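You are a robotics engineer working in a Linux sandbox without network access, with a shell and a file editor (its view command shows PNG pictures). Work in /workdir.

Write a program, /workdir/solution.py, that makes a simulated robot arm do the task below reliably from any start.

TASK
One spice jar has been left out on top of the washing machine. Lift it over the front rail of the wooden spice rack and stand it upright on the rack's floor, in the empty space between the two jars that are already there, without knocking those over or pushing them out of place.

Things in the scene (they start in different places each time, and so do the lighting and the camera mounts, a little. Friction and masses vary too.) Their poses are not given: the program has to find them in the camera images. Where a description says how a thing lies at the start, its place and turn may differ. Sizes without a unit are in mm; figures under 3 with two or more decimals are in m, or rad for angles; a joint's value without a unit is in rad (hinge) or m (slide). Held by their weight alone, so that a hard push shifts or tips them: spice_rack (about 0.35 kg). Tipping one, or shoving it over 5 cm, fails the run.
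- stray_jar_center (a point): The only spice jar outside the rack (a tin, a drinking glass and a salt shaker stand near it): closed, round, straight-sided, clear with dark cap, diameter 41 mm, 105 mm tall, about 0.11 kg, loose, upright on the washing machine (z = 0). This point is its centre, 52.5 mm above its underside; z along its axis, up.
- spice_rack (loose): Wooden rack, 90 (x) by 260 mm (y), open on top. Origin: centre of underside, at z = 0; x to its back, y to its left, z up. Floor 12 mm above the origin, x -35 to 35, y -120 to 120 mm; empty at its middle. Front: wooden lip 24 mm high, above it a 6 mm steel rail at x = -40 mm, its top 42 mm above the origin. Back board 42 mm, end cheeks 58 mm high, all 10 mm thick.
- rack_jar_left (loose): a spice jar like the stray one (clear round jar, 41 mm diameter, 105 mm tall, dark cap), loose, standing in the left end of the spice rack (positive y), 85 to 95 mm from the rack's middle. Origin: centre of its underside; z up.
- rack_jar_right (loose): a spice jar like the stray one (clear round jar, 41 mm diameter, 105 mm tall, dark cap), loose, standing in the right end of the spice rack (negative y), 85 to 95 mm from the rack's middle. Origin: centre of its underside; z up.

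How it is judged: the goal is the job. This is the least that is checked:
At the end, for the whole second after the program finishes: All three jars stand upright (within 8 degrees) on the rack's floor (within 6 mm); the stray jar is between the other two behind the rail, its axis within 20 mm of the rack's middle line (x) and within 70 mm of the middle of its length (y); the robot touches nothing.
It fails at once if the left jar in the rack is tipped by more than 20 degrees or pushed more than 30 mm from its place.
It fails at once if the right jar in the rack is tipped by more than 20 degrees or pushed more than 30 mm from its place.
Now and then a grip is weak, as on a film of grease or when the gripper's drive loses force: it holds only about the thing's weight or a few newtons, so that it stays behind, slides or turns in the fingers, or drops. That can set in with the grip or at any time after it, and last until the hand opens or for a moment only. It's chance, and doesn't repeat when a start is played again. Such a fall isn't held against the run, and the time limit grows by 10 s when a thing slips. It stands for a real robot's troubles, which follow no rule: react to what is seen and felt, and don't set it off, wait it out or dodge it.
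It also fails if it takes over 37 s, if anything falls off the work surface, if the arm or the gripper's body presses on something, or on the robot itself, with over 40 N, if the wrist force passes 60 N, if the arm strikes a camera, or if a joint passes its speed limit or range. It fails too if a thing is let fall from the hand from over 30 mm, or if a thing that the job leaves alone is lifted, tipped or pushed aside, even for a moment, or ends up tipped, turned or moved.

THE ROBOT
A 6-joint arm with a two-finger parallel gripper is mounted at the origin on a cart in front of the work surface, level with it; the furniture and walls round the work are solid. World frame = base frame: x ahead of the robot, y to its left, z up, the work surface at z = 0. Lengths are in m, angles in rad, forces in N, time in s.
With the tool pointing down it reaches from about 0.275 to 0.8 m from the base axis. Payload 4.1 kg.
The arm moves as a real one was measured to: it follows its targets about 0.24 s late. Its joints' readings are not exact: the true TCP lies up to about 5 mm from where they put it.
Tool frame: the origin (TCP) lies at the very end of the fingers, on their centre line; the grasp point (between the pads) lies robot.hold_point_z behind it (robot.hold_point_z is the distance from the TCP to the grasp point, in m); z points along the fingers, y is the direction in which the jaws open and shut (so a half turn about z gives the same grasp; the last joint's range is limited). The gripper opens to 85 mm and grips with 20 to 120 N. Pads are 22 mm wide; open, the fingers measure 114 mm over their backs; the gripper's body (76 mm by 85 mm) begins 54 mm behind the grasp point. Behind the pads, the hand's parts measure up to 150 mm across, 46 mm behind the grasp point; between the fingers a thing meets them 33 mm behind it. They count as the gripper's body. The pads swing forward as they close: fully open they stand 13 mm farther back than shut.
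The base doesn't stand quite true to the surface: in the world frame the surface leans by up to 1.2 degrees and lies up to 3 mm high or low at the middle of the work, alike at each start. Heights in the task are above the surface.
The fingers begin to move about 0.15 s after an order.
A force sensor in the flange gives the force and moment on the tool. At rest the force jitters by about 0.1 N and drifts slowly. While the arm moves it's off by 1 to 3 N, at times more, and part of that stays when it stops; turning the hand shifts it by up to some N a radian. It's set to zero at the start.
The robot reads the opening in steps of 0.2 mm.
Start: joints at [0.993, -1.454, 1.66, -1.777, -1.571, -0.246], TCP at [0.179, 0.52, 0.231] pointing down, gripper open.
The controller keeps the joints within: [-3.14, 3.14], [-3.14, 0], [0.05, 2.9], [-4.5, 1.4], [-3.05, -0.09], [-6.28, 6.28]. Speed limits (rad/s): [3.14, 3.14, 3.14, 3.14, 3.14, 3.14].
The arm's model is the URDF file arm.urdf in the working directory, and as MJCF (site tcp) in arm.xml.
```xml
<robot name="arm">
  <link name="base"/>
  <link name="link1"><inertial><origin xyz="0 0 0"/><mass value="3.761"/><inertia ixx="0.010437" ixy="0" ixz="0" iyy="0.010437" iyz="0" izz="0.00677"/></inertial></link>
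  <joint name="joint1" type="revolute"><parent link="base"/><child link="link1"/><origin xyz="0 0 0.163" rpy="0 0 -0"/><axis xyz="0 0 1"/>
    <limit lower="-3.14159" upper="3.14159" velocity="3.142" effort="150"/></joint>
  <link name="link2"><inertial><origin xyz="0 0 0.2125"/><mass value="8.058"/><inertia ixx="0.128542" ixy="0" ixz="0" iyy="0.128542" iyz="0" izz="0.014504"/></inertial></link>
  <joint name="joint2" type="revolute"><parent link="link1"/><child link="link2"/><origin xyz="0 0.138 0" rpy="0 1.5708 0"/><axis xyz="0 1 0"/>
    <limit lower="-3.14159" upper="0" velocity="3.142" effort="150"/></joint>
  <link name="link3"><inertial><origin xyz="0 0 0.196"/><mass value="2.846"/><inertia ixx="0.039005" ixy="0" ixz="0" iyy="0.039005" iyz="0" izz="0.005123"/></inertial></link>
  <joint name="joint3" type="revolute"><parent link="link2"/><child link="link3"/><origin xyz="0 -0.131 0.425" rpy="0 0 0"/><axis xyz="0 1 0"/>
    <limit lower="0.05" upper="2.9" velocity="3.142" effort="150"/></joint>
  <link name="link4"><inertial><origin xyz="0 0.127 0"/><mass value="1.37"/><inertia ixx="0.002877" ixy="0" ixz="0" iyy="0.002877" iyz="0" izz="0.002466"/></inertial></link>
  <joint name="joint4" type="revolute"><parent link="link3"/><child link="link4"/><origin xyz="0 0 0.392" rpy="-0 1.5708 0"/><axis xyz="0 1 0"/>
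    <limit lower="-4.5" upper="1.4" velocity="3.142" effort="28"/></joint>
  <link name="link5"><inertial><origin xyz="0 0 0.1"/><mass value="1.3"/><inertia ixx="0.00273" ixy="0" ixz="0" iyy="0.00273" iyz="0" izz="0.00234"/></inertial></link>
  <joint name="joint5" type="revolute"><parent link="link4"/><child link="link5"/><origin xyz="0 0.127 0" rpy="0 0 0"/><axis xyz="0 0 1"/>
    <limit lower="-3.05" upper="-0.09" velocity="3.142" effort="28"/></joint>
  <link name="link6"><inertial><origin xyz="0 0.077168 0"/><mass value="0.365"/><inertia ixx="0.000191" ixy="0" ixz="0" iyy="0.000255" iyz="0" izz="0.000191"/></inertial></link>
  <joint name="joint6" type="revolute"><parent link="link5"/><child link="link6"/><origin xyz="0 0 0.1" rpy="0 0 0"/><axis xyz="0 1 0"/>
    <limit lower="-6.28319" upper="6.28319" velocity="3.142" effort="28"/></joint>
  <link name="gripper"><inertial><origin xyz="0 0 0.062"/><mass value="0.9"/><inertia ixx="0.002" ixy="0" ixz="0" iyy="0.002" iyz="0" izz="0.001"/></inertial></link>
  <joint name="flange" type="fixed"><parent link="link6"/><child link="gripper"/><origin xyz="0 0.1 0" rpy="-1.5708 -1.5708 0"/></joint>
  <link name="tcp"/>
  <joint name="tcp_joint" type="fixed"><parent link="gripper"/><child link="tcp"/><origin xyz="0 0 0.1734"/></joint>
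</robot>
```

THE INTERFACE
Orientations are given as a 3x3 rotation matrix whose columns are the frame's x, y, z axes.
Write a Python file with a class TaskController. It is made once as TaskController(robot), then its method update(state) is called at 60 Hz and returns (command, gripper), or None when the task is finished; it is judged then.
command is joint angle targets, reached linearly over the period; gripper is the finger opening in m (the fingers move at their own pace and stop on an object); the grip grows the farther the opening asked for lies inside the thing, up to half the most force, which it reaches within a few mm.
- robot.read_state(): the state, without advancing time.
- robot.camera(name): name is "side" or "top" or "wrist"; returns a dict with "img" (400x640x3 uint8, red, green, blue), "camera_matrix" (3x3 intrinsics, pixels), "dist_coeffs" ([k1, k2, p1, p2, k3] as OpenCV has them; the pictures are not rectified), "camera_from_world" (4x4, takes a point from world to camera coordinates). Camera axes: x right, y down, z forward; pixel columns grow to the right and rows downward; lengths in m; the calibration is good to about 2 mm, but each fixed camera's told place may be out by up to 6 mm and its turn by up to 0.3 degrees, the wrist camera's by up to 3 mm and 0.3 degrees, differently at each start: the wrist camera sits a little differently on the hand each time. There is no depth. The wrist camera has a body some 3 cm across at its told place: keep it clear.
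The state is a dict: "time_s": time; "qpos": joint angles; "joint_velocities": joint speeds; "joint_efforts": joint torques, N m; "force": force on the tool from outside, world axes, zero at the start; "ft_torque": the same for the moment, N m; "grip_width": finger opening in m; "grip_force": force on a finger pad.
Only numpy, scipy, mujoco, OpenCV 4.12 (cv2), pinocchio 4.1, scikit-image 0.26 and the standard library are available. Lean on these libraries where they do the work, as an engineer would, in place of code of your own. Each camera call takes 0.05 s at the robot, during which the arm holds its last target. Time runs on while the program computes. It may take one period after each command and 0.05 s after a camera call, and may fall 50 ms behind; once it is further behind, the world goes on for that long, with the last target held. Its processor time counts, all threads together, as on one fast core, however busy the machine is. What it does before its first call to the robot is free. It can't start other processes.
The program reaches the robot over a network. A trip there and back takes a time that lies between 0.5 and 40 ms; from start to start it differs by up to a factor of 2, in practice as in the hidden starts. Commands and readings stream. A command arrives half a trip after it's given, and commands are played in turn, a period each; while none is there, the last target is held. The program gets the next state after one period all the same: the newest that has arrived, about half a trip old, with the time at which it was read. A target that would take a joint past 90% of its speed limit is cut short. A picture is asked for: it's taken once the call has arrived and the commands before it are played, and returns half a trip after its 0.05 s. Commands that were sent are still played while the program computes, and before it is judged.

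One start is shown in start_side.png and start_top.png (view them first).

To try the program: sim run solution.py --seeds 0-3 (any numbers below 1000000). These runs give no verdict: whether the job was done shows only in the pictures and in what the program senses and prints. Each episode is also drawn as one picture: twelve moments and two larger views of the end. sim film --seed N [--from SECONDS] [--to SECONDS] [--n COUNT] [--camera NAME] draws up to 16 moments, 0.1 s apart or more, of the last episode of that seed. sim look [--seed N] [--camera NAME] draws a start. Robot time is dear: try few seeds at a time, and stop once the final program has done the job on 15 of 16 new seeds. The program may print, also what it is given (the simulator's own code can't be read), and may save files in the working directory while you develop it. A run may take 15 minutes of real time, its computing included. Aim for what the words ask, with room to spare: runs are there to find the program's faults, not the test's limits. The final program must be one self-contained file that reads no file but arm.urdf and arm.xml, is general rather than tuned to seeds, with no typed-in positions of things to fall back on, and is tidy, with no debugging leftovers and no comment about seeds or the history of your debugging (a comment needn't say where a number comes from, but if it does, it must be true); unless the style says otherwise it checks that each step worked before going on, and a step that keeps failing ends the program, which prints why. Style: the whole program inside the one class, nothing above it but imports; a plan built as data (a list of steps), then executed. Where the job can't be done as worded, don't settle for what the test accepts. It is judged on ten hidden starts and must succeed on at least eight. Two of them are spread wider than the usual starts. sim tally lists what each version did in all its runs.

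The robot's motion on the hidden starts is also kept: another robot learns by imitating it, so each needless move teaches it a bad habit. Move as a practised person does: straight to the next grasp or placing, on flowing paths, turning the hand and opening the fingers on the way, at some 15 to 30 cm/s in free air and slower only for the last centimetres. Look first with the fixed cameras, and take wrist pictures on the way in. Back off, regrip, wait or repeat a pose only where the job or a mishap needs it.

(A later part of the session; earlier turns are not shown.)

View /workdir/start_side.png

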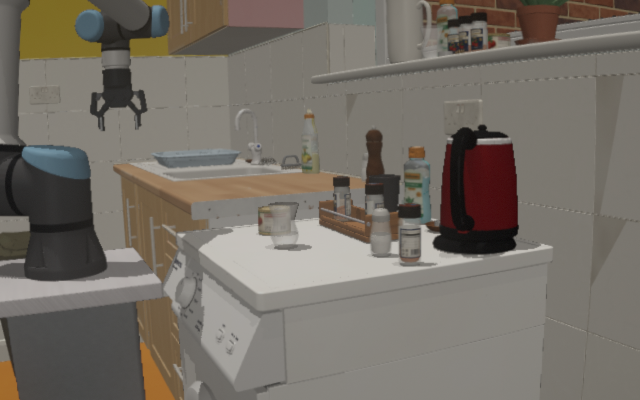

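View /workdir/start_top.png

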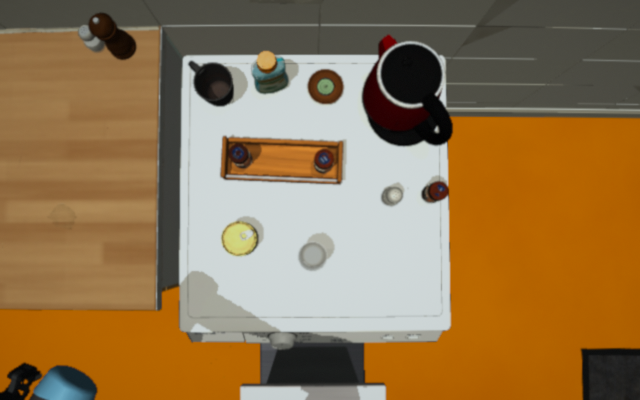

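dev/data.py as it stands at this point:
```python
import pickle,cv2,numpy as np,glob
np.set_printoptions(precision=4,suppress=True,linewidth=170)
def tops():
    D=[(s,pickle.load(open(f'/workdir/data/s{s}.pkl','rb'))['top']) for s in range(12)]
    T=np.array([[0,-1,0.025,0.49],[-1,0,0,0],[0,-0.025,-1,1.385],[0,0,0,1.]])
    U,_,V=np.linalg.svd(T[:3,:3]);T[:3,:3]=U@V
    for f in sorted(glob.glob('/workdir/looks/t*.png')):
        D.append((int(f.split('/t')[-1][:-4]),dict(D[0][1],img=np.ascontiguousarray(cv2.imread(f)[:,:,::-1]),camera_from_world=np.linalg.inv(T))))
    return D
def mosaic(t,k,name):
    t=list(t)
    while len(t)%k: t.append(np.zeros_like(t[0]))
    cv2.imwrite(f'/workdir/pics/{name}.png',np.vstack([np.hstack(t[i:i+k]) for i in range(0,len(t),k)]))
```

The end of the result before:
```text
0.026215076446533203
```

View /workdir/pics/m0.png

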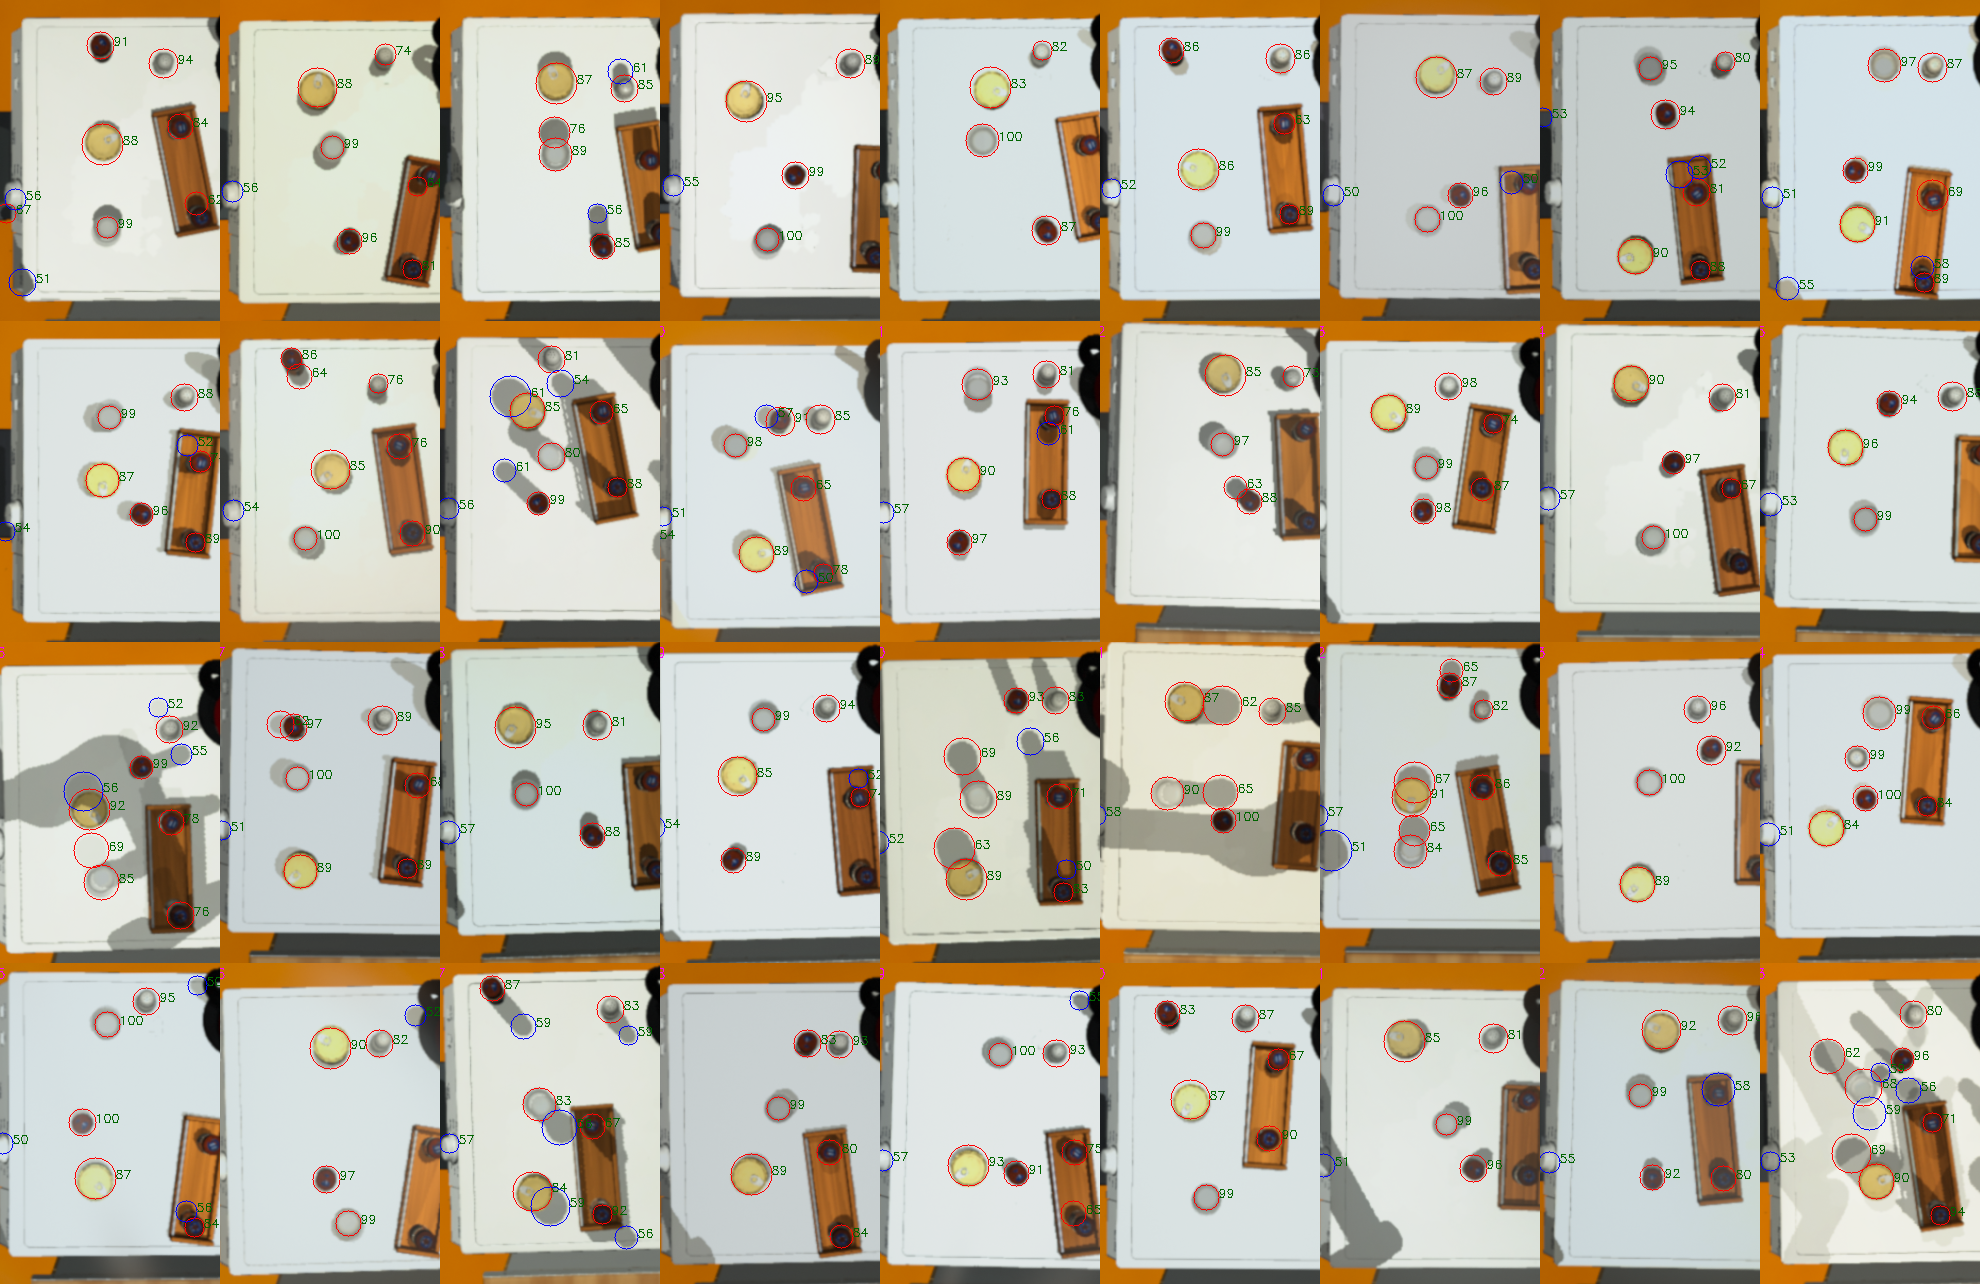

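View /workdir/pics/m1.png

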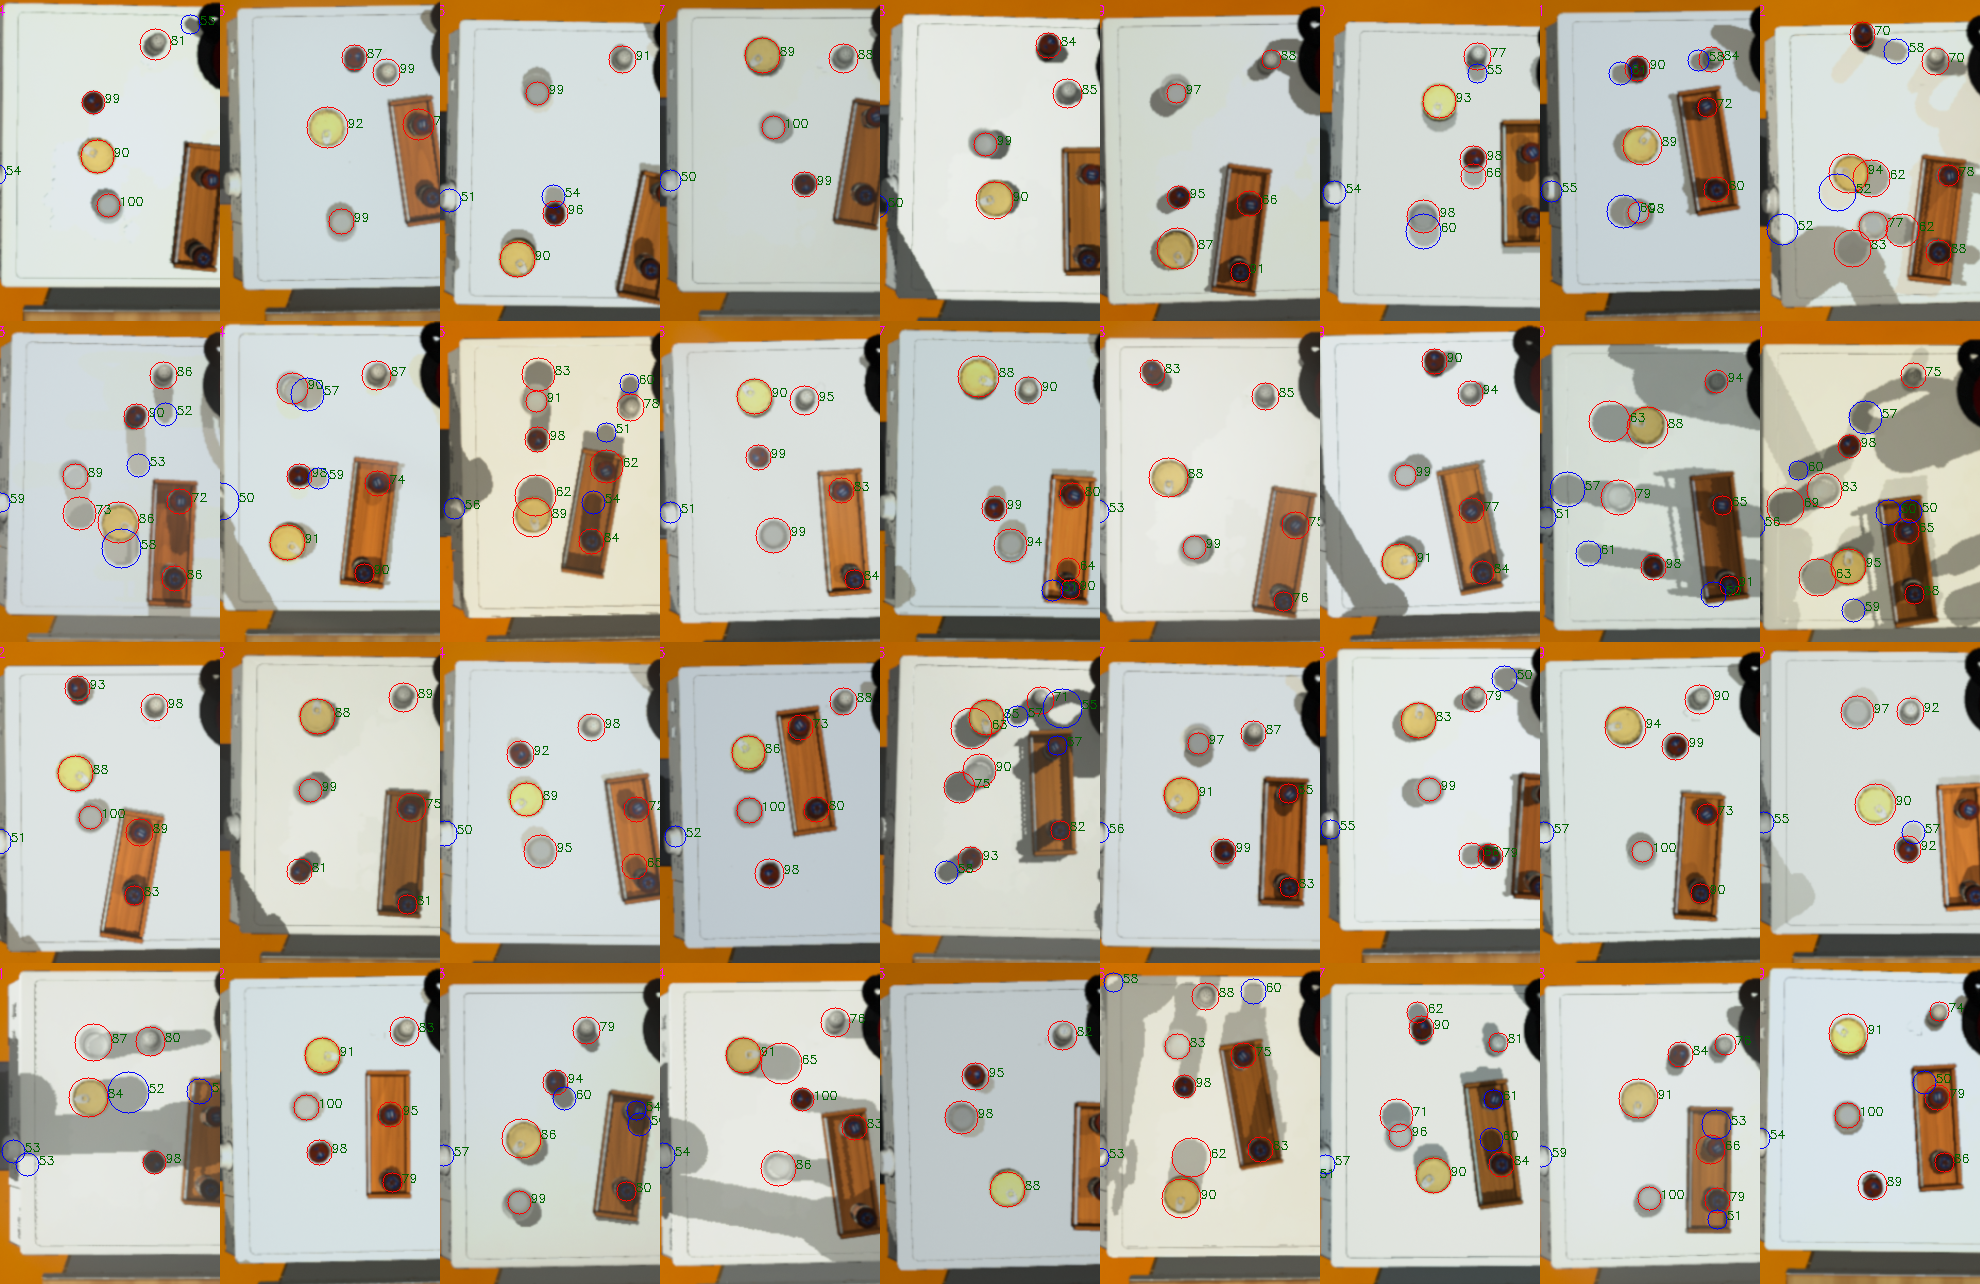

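```bash
cd /workdir; cat > dev/core.py <<'E'
import cv2
import mujoco
import numpy as np
from scipy import ndimage, optimize
from scipy.spatial.transform import Rotation
from skimage.feature import peak_local_max

class Core:
    DT=1/60
    JAR_R, JAR_H = 0.0205, 0.105
    FLOOR=0.012
    def __init__(self, robot):
        self.robot=robot
        cv2.setNumThreads(1)
        self.model = mujoco.MjModel.from_xml_path("arm.xml")
        self.data = mujoco.MjData(self.model)
        self.back = robot.hold_point_z if robot else 0.0187
    def fk(self, q):
        self.data.qpos[:] = q
        mujoco.mj_kinematics(self.model, self.data)
        rot = self.data.site_xmat[0].reshape(3, 3).copy()
        return self.data.site_xpos[0] - self.back * rot[:, 2], rot
    def ik(self, pos, rot, q):
        jac = np.zeros((6, 6))
        for _ in range(20):
            p, r = self.fk(q)
            err = np.r_[pos - p, cv2.Rodrigues(rot @ r.T)[0].ravel()]
            if np.abs(err).max() < 1e-5: break
            mujoco.mj_comPos(self.model, self.data)
            mujoco.mj_jac(self.model, self.data, jac[:3], jac[3:], p, self.model.site_bodyid[0])
            q = q + np.linalg.solve(jac.T @ jac + 1e-5 * np.eye(6), jac.T @ err)
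        return q
    def down(self, yaw):
        c, s = np.cos(yaw), np.sin(yaw)
        return np.array([[-s, c, 0], [c, s, 0], [0, 0, -1]])
    def plan_view(self, pic, centre, z, half, res):
        n = int(round(2*half/res))+1
        corner = np.array([centre[0]-half, centre[1]-half])
        plane = np.array([[res,0,corner[0]],[0,res,corner[1]],[0,0,z],[0,0,1]])
        H = pic["camera_from_world"][:3] @ plane
        maps = cv2.initUndistortRectifyMap(pic["camera_matrix"], pic["dist_coeffs"], np.linalg.inv(H), np.eye(3), (n,n), cv2.CV_32FC1)
        return cv2.remap(pic["img"], *maps, cv2.INTER_LINEAR).astype(np.float32), corner
    def curve(self, corners, blends):
        pts=[corners[0][None]]
        t=np.linspace(0,1,24)[:,None]
        for a,b,c,(r0,r1) in zip(corners,corners[1:],corners[2:],blends):
            p=b+(a-b)*r0/np.linalg.norm(a-b); q=b+(c-b)*r1/np.linalg.norm(c-b)
            pts.append((1-t)**2*p+2*t*(1-t)*b+t**2*q)
        pts=np.vstack(pts+[corners[-1][None]])
        s=np.r_[0,np.cumsum(np.linalg.norm(np.diff(pts,axis=0),axis=1))]
        u=np.linspace(0,s[-1],int(s[-1]/0.002)+2)
        return np.column_stack([np.interp(u,s,c) for c in pts.T])
    def timed(self,pts,vmax=0.28,acc=0.8):
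        ds=np.linalg.norm(pts[1]-pts[0])
        bend=np.linalg.norm(np.gradient(np.gradient(pts,axis=0),axis=0),axis=1)/ds**2
        v=np.minimum(vmax,np.sqrt(acc/(bend+1e-6)));v[0]=v[-1]=0
        for order in (range(1,len(v)),):
            for i in order: v[i]=min(v[i],np.sqrt(v[i-1]**2+2*acc*ds))
        for i in range(len(v)-2,-1,-1): v[i]=min(v[i],np.sqrt(v[i+1]**2+2*acc*ds))
        t=np.r_[0,np.cumsum(2*ds/(v[1:]+v[:-1]))]
        return np.interp(np.arange(0,t[-1]+self.DT,self.DT),t,np.linspace(0,1,len(v)))
E
cat > dev/hover_body.py <<'E'
import pickle,time
class TaskController(Core):
    def __init__(s,r):
        super().__init__(r); s.g=s.run(); s.log=[]; s.pics=[]
    def update(s,st):
        s.st=st
        try: out=next(s.g)
        except StopIteration:
            pickle.dump((s.log,s.pics),open(f'/workdir/data/h_{s.jar[0]:.3f}.pkl','wb'));return None
        s.log.append((st,out));return out
    def go(s,corners,blends,y0,y1,at):
        pts=s.curve(corners,blends);u=s.timed(pts);L=len(pts)*.002
        at=list(at)
        for k in u:
            p=np.array([np.interp(k*(len(pts)-1),np.arange(len(pts)),c) for c in pts.T])
            s.q=s.ik(p,s.down(y0+(y1-y0)*min(1,k*1.5)),s.q)
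            if at and (1-k)*L<at[0]:
                at.pop(0);s.pics.append((s.st,s.robot.camera('wrist'),s.robot.read_state()))
            yield s.q,0.07
        for i in range(40): yield s.q,0.07
        s.pics.append((s.st,s.robot.camera('wrist'),s.robot.read_state()))
    def run(s):
        s.q=s.st['qpos'];pic=s.robot.camera('top')
        im,c=s.plan_view(pic,(0.5,0),0.105,0.32,0.002)
        f=im/np.percentile(im[60:250,50:250].reshape(-1,3),80,axis=0).astype(np.float32)
        m=cv2.GaussianBlur((f[...,0]+f[...,2]-2*f[...,1])/(f.sum(2)+.1),(0,0),4)[:,:185]
        i,j=np.unravel_index(m.argmax(),m.shape);s.jar=c+np.array([j,i])*.002
        print(s.jar)
        p,R=s.fk(s.q);y0=np.arctan2(R[1,1],R[0,1])
        yield from s.go([p,np.r_[s.jar,.21],np.r_[s.jar,.15]],[(.12,.05)],y0,0,[.22,.14,.08,.03])
        p,R=s.fk(s.q)
        yield from s.go([p,np.r_[s.jar,.2],np.r_[.59,.06,.2],np.r_[.59,.06,.16]],[(.04,.04),(.04,.04)],0,0,[.07])
E
cat dev/core.py dev/hover_body.py > dev/hover.py; sim run dev/hover.py --seeds 0,10,11; ls data pics
```

```text
seed 0: ran (8.42 s)
  peaks (forces smoothed over 0.04 s; joint_speed as a share of its limit): {'wrist_N': 0.95, 'joint_speed': 0.32}
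  printed:
    [ 0.44  -0.222]
seed 10: ran (8.56 s)
  peaks (forces smoothed over 0.04 s; joint_speed as a share of its limit): {'wrist_N': 0.95, 'joint_speed': 0.35}
  printed:
    [ 0.386 -0.242]
seed 11: ran (6.92 s)
  peaks (forces smoothed over 0.04 s; joint_speed as a share of its limit): {'wrist_N': 0.96, 'joint_speed': 0.3}
  printed:
    [0.438 0.046]
seed 0 drawn, picture: /workdir/pics/film_15_0.png
seed 10 drawn, picture: /workdir/pics/film_15_10.png
seed 11 drawn, picture: /workdir/pics/film_15_11.png
3 run
data:
h_0.386.pkl
h_0.438.pkl
h_0.440.pkl
s0.pkl
s1.pkl
s10.pkl
s11.pkl
s2.pkl
s3.pkl
s4.pkl
s5.pkl
s6.pkl
s7.pkl
s8.pkl
s9.pkl

pics:
all_side.png
all_top.png
film_15_0.png
film_15_10.png
film_15_11.png
look_1.png
look_2.png
look_3.png
look_4.png
look_5.png
m0.png
m1.png
z.png
```

```bash
cd /workdir; cat > dev/a.py <<'E'
from data import *
from core import *
c=Core(None);out=[]
for f in sorted(glob.glob('data/h_*')):
    log,pics=pickle.load(open(f,'rb'))
    for a,p,b in pics:
        out.append(cv2.resize(p['img'][:,:,::-1],None,fx=.75,fy=.75,interpolation=cv2.INTER_AREA))
        T=np.linalg.inv(p['camera_from_world'])
        rel=lambda s:(lambda p,R:R.T@(T[:3,3]-p))(*c.fk(s['qpos']))
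        print('%.3f %.3f'%(a['time_s'],b['time_s']),c.fk(b['qpos'])[0],rel(a),rel(b))
    out.append(out[-1]*0)
    t=np.array([s['time_s'] for s,o in log]);P=np.array([c.fk(s['qpos'])[0] for s,o in log]);C=np.array([c.fk(o[0])[0] for s,o in log])
    if f.endswith('438.pkl'):
        for i in range(0,len(t),5): print('%.3f'%t[i],C[i],P[i],'%.3f'%(np.linalg.norm(P[i]-P[i-1])/(t[i]-t[i-1]+1e-9)),log[i][0]['force'],log[i][0]['grip_width'])
    from scipy.optimize import least_squares
    tt=np.arange(0,t[-1],.002)
    def res(x):
        u=np.column_stack([np.interp(tt-x[0],t,k) for k in C.T]);from scipy.signal import lfilter
        a=np.exp(-.002/abs(x[1]));y=lfilter([1-a],[1,-a],u-u[0],axis=0)+u[0]
        return (np.column_stack([np.interp(t,tt,k) for k in y.T])-P).ravel()
    r=least_squares(res,[.1,.1]);print(r.x,np.abs(r.fun).max())
mosaic(out,4,'z')
E
python3 dev/a.py
```

View /workdir/pics/z.png

```text
2.408 2.475 [ 0.3264 -0.0133  0.2222] [ 0.0796  0.0128 -0.1227] [ 0.0974  0.0083 -0.1236]
2.758 2.825 [ 0.3471 -0.0925  0.2183] [ 0.0799  0.0128 -0.1227] [ 0.0961  0.0084 -0.1235]
3.042 3.108 [ 0.3631 -0.153   0.2135] [ 0.08    0.0128 -0.1226] [ 0.095   0.0087 -0.1244]
3.325 3.383 [ 0.377  -0.2055  0.1998] [ 0.0803  0.0127 -0.1222] [ 0.0908  0.0099 -0.1267]
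4.350 4.408 [ 0.386  -0.242   0.1501] [ 0.0819  0.0123 -0.1228] [ 0.0819  0.0123 -0.1228]
5.958 6.017 [ 0.5357 -0.0236  0.2004] [ 0.0838  0.0136 -0.1228] [ 0.0703  0.0044 -0.1228]
7.200 7.258 [0.59   0.06   0.1601] [ 0.0819  0.0123 -0.1228] [ 0.0819  0.0123 -0.1228]
[0.1168 0.1474] 0.002842326545918497
1.525 1.592 [0.3277 0.2518 0.2275] [ 0.0799  0.0134 -0.1226] [ 0.0953  0.0047 -0.124 ]
1.875 1.933 [0.3653 0.1821 0.2215] [ 0.0801  0.0132 -0.1226] [ 0.0927  0.0064 -0.1238]
2.133 2.192 [0.393  0.1312 0.2158] [ 0.0802  0.0132 -0.1226] [ 0.092   0.0067 -0.1244]
2.425 2.492 [0.4218 0.0781 0.1992] [ 0.0804  0.013  -0.1222] [ 0.0915  0.007  -0.1279]
3.458 3.525 [0.438  0.046  0.1501] [ 0.0819  0.0123 -0.1228] [ 0.0819  0.0123 -0.1229]
4.325 4.383 [0.4979 0.051  0.1989] [ 0.082   0.0141 -0.1231] [ 0.0809  0.0006 -0.1216]
5.567 5.625 [0.59   0.06   0.1601] [ 0.0819  0.0123 -0.1228] [ 0.0819  0.0123 -0.1228]
0.000 [0.1791 0.52   0.25  ] [0.1791 0.52   0.25  ] -0.112 [0. 0. 0.] 0.085332
0.142 [0.1805 0.5175 0.2498] [0.1792 0.52   0.25  ] 0.002 [-0.3314  0.0568  0.0576] 0.085332
0.225 [0.1845 0.5103 0.2492] [0.1793 0.5197 0.25  ] 0.007 [-0.2732 -0.0439 -0.1554] 0.084864
0.308 [0.1911 0.4981 0.2482] [0.1801 0.5182 0.2499] 0.034 [-0.2943  0.3823 -0.0272] 0.07441199999999999
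0.392 [0.2004 0.4811 0.2467] [0.1825 0.514  0.2495] 0.075 [-0.3018  0.8516  0.6597] 0.070044
0.475 [0.2115 0.4608 0.245 ] [0.1869 0.5062 0.2489] 0.131 [-0.837   0.9013 -0.5269] 0.070044
0.558 [0.2226 0.4404 0.2433] [0.1937 0.4942 0.2479] 0.189 [-0.4082  0.8969 -0.1393] 0.070044
0.642 [0.2338 0.4199 0.2416] [0.2026 0.4787 0.2468] 0.229 [-0.1716  1.4854 -0.5537] 0.070044
0.725 [0.2449 0.3995 0.2398] [0.2127 0.4609 0.2454] 0.254 [-0.7897 -0.0529 -0.0159] 0.070044
0.808 [0.2561 0.3791 0.2381] [0.2233 0.4419 0.2439] 0.268 [ 0.2085 -0.0834  0.3094] 0.070044
0.892 [0.2672 0.3587 0.2364] [0.2343 0.4222 0.2423] 0.273 [ 0.2512 -0.1902  0.1269] 0.070044
0.975 [0.2784 0.3382 0.2347] [0.2453 0.4022 0.2406] 0.276 [ 0.1091 -0.027   0.1275] 0.070044
1.058 [0.2896 0.3178 0.2329] [0.2565 0.382  0.2389] 0.280 [-0.1953  0.5705  0.6105] 0.070044
1.142 [0.3007 0.2974 0.2312] [0.2676 0.3617 0.2371] 0.278 [ 0.2212  0.5542 -1.2631] 0.070044
1.225 [0.3119 0.277  0.2295] [0.2787 0.3413 0.2353] 0.279 [-0.2258  0.4013 -0.1777] 0.070044
1.308 [0.323  0.2566 0.2278] [0.2899 0.321  0.2335] 0.280 [-0.0815  0.3747  0.1587] 0.070044
1.392 [0.3342 0.2361 0.2261] [0.301  0.3006 0.2317] 0.278 [ 0.3796 -0.3806 -0.4947] 0.070044
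1.475 [0.3453 0.2157 0.2243] [0.3121 0.2803 0.23  ] 0.278 [ 0.4857 -0.3665 -0.3159] 0.070044
1.625 [0.3565 0.1953 0.2226] [0.3319 0.244  0.2268] 0.262 [ 0.9504 -0.971   0.3511] 0.070044
1.708 [0.3676 0.1749 0.2209] [0.3405 0.2277 0.2254] 0.208 [-0.0844  0.174   0.1237] 0.070044
1.792 [0.3788 0.1544 0.2192] [0.3489 0.212  0.2241] 0.221 [0.6692 0.2439 0.8216] 0.070044
1.875 [0.3899 0.1341 0.2171] [0.3582 0.1949 0.2226] 0.243 [-0.0597  0.2998  0.7978] 0.070044
2.017 [0.401  0.1138 0.2138] [0.3747 0.1648 0.2199] 0.215 [ 1.2258 -0.8577  0.0567] 0.070044
2.100 [0.4119 0.0938 0.2087] [0.3829 0.1494 0.2184] 0.214 [0.2856 0.5439 1.464 ] 0.070044
2.242 [0.4221 0.0752 0.2013] [0.3985 0.1211 0.2139] 0.227 [ 0.4481 -0.4395  0.2712] 0.070044
2.325 [0.43   0.0606 0.1915] [0.4063 0.1064 0.2107] 0.198 [ 0.8723 -0.3047 -0.0614] 0.070044
2.408 [0.4352 0.0511 0.1799] [0.4142 0.092  0.206 ] 0.209 [ 0.8768 -0.9649  1.4739] 0.070044
2.558 [0.4377 0.0466 0.1668] [0.4266 0.0687 0.1929] 0.168 [ 1.0374 -0.5787  0.5307] 0.070044
2.642 [0.438  0.046  0.1559] [0.4311 0.0601 0.1857] 0.138 [ 0.637  -0.2026  0.9886] 0.070044
2.725 [0.438  0.046  0.1511] [0.4343 0.054  0.1768] 0.132 [ 0.7021 -0.6266  0.3017] 0.070044
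2.808 [0.438 0.046 0.15 ] [0.4361 0.0503 0.1676] 0.113 [ 1.5165 -0.822   0.1524] 0.070044
2.892 [0.438 0.046 0.15 ] [0.437  0.0483 0.1602] 0.078 [ 1.1409 -0.0288  0.3321] 0.070044
2.975 [0.438 0.046 0.15 ] [0.4375 0.0472 0.1555] 0.046 [ 0.2936 -0.2615  0.6952] 0.070044
3.058 [0.438 0.046 0.15 ] [0.4377 0.0466 0.153 ] 0.026 [0.6479 0.1691 0.2089] 0.070044
3.142 [0.438 0.046 0.15 ] [0.4379 0.0463 0.1515] 0.013 [ 0.1877 -0.0027  0.3223] 0.070044
3.225 [0.438 0.046 0.15 ] [0.4379 0.0461 0.1508] 0.008 [ 0.4809 -0.2671  0.3172] 0.070044
3.308 [0.438 0.046 0.15 ] [0.438  0.0461 0.1504] 0.004 [ 0.4682 -0.0105  0.2091] 0.070044
3.392 [0.438 0.046 0.15 ] [0.438  0.046  0.1502] 0.002 [ 0.4594 -0.26    0.4807] 0.070044
3.542 [0.438  0.046  0.1505] [0.438  0.046  0.1501] 0.001 [0.6786 0.0246 0.5777] 0.070044
3.625 [0.438 0.046 0.154] [0.438 0.046 0.15 ] 0.001 [ 0.6027 -0.1296  0.325 ] 0.070044
3.708 [0.4381 0.046  0.1635] [0.438  0.046  0.1505] 0.012 [0.1986 0.1804 0.1258] 0.070044
3.792 [0.4405 0.0462 0.1776] [0.4379 0.046  0.1526] 0.040 [ 0.9862  0.0344 -0.9619] 0.070044
3.875 [0.4471 0.0468 0.1891] [0.4382 0.0461 0.1581] 0.084 [-0.2908  0.3387 -0.9821] 0.070044
3.958 [0.4576 0.0478 0.1964] [0.4398 0.0461 0.1669] 0.121 [ 0.506   0.3902 -0.4034] 0.070044
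4.042 [0.473  0.0492 0.1998] [0.4439 0.0464 0.1767] 0.130 [ 0.2291 -0.1193  0.027 ] 0.070044
4.125 [0.4942 0.0512 0.2   ] [0.4509 0.047  0.1855] 0.141 [-0.884  -0.9708 -0.1598] 0.070044
4.208 [0.5174 0.0533 0.2   ] [0.4619 0.048  0.1921] 0.168 [-1.1828 -0.765   0.1759] 0.070044
4.292 [0.5406 0.0554 0.2   ] [0.4772 0.0493 0.1963] 0.207 [-0.6987 -0.0515 -0.6658] 0.070044
4.433 [0.5601 0.0572 0.1993] [0.5097 0.052  0.1997] 0.230 [1.742  0.8269 0.1129] 0.070044
4.517 [0.5739 0.0585 0.1946] [0.5264 0.0536 0.2002] 0.193 [ 0.1754  0.1409 -0.0624] 0.070044
4.600 [0.5833 0.0594 0.1861] [0.5422 0.0552 0.1998] 0.187 [-0.3734  0.6744  0.6252] 0.070044
4.683 [0.5885 0.0599 0.1738] [0.5567 0.0565 0.1974] 0.170 [ 0.8248 -0.0623  0.5508] 0.070044
4.767 [0.5899 0.06   0.1643] [0.5688 0.0577 0.1921] 0.154 [0.0772 0.5117 0.778 ] 0.070044
4.850 [0.59   0.06   0.1606] [0.5777 0.0586 0.1839] 0.138 [ 1.1983 -0.3524  0.8011] 0.070044
4.933 [0.59 0.06 0.16] [0.5833 0.0592 0.1753] 0.112 [ 0.9955 -0.4328 -0.0257] 0.070044
5.017 [0.59 0.06 0.16] [0.5864 0.0596 0.1687] 0.072 [ 0.4995 -0.9665  0.0101] 0.070044
5.100 [0.59 0.06 0.16] [0.5881 0.0598 0.1647] 0.042 [-0.1534 -0.4848  0.2868] 0.070044
5.183 [0.59 0.06 0.16] [0.589  0.0599 0.1624] 0.022 [0.4909 0.0448 0.4118] 0.070044
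5.267 [0.59 0.06 0.16] [0.5895 0.0599 0.1613] 0.011 [ 0.8732 -0.2237  0.6273] 0.070044
5.350 [0.59 0.06 0.16] [0.5897 0.06   0.1606] 0.007 [ 0.1499 -0.0391  0.3457] 0.070044
5.433 [0.59 0.06 0.16] [0.5899 0.06   0.1603] 0.003 [ 0.1027 -0.4547  0.7495] 0.070044
5.517 [0.59 0.06 0.16] [0.5899 0.06   0.1602] 0.001 [ 0.3404 -0.1316  0.8369] 0.070044
[0.1184 0.1464] 0.0024520497749918463
2.392 2.458 [0.3632 0.0032 0.2223] [ 0.0797  0.013  -0.1227] [ 0.0971  0.0071 -0.1236]
2.742 2.808 [ 0.3897 -0.0743  0.2184] [ 0.0799  0.013  -0.1227] [ 0.0958  0.0074 -0.1235]
3.025 3.092 [ 0.4101 -0.1334  0.2137] [ 0.0801  0.0129 -0.1226] [ 0.0947  0.0077 -0.1243]
3.325 3.392 [ 0.4294 -0.1893  0.1981] [ 0.0804  0.0128 -0.1222] [ 0.0919  0.0088 -0.1276]
4.358 4.425 [ 0.44   -0.222   0.1501] [ 0.0819  0.0123 -0.1228] [ 0.0819  0.0123 -0.1229]
5.808 5.875 [ 0.5449 -0.0281  0.2003] [ 0.0839  0.0134 -0.1228] [ 0.0675  0.0046 -0.1228]
7.058 7.125 [0.59   0.06   0.1601] [ 0.0819  0.0123 -0.1228] [ 0.0818  0.0123 -0.1229]
[0.1164 0.1481] 0.0027522909685230995
```

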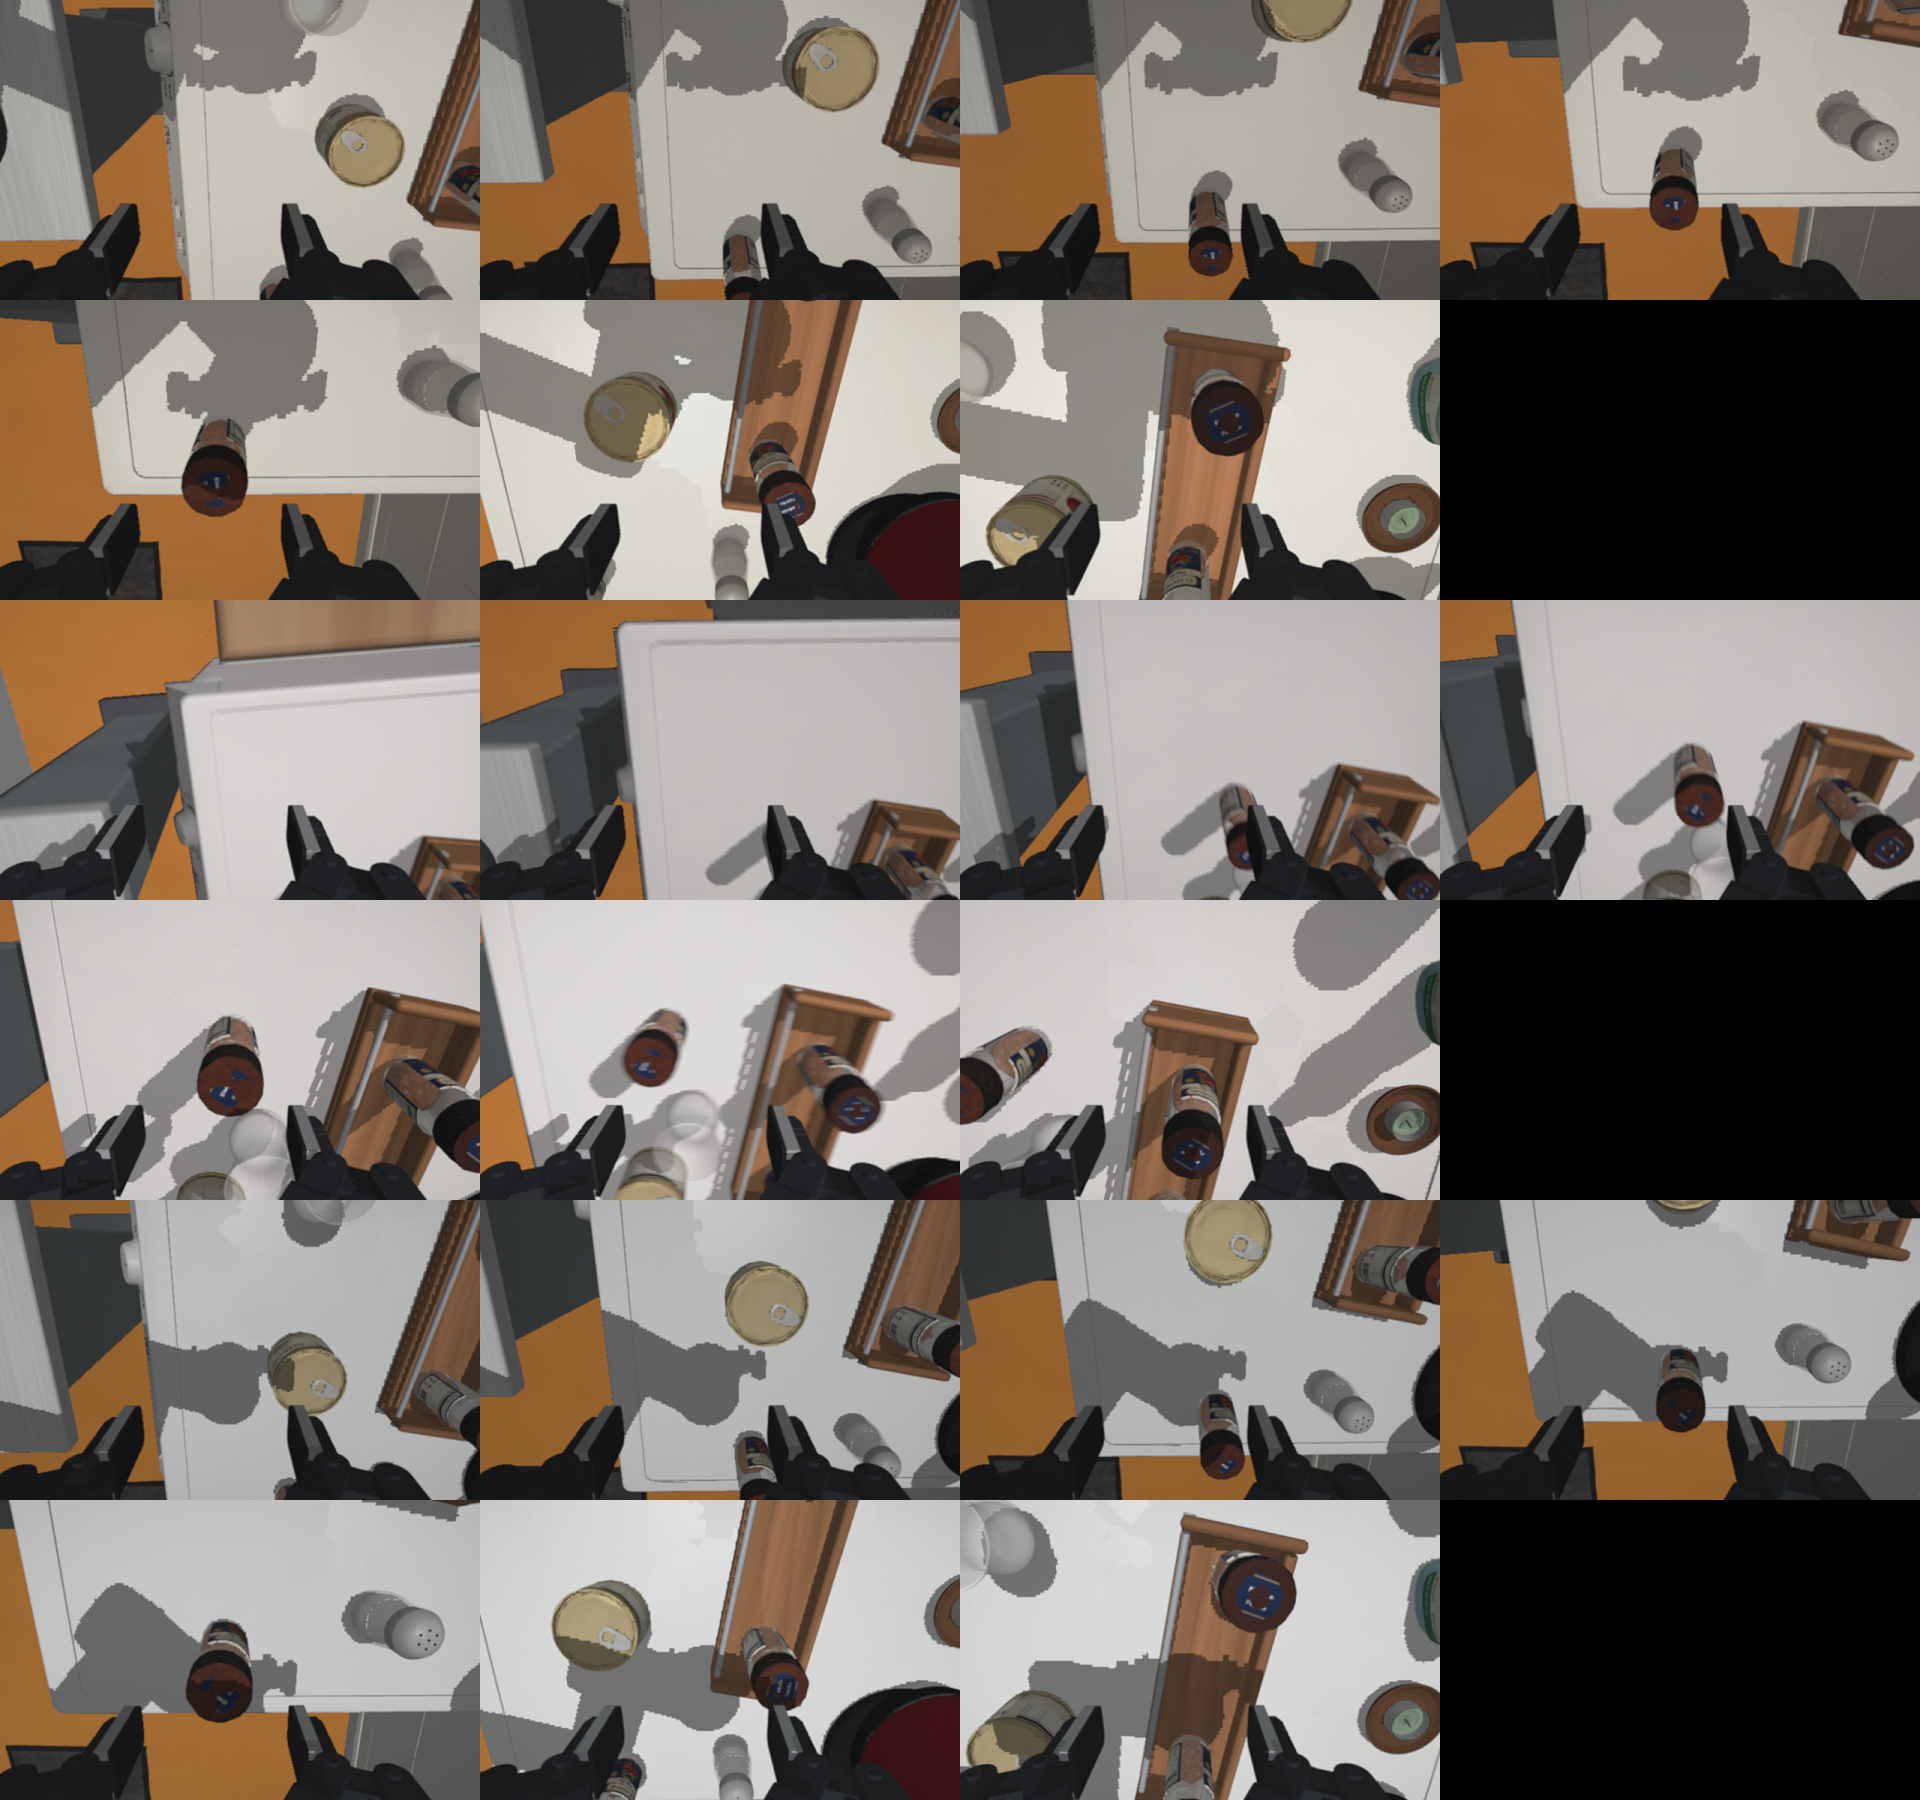

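```bash
cd /workdir; cat > dev/a2.py <<'E'
from data import *
from core import *
c=Core(None);out=[]
J={'386':(0.386,-.242),'438':(.438,.046),'440':(.44,-.222)}
for k,j in J.items():
    log,pics=pickle.load(open(f'data/h_0.{k}.pkl','rb'))
    top=pickle.load(open('data/s%d.pkl'%{'386':10,'438':11,'440':0}[k],'rb'))['top']
    for p in [top]+[x[1] for x in pics[2:5]]:
        im,co=c.plan_view(p,j,.105,.05,.0005)
        w=np.percentile(p['img'][::8,::8].reshape(-1,3),90,axis=0).astype(np.float32)
        f=cv2.GaussianBlur(im,(0,0),1)/w;R,G,B=f.transpose(2,0,1);S=R+G+B+0.1
        g=lambda a:cv2.cvtColor(np.clip(a*255,0,255).astype(np.uint8),cv2.COLOR_GRAY2BGR)
        v=np.clip(f[:,:,::-1]**.6*255,0,255).astype(np.uint8).copy();cv2.circle(v,(100,100),41,(0,255,0),1)
        out+=[v,g((R+B-2*G)/S*3+.1)]
mosaic(out,8,'z')
E
python3 dev/a2.py
```

View /workdir/pics/z.png

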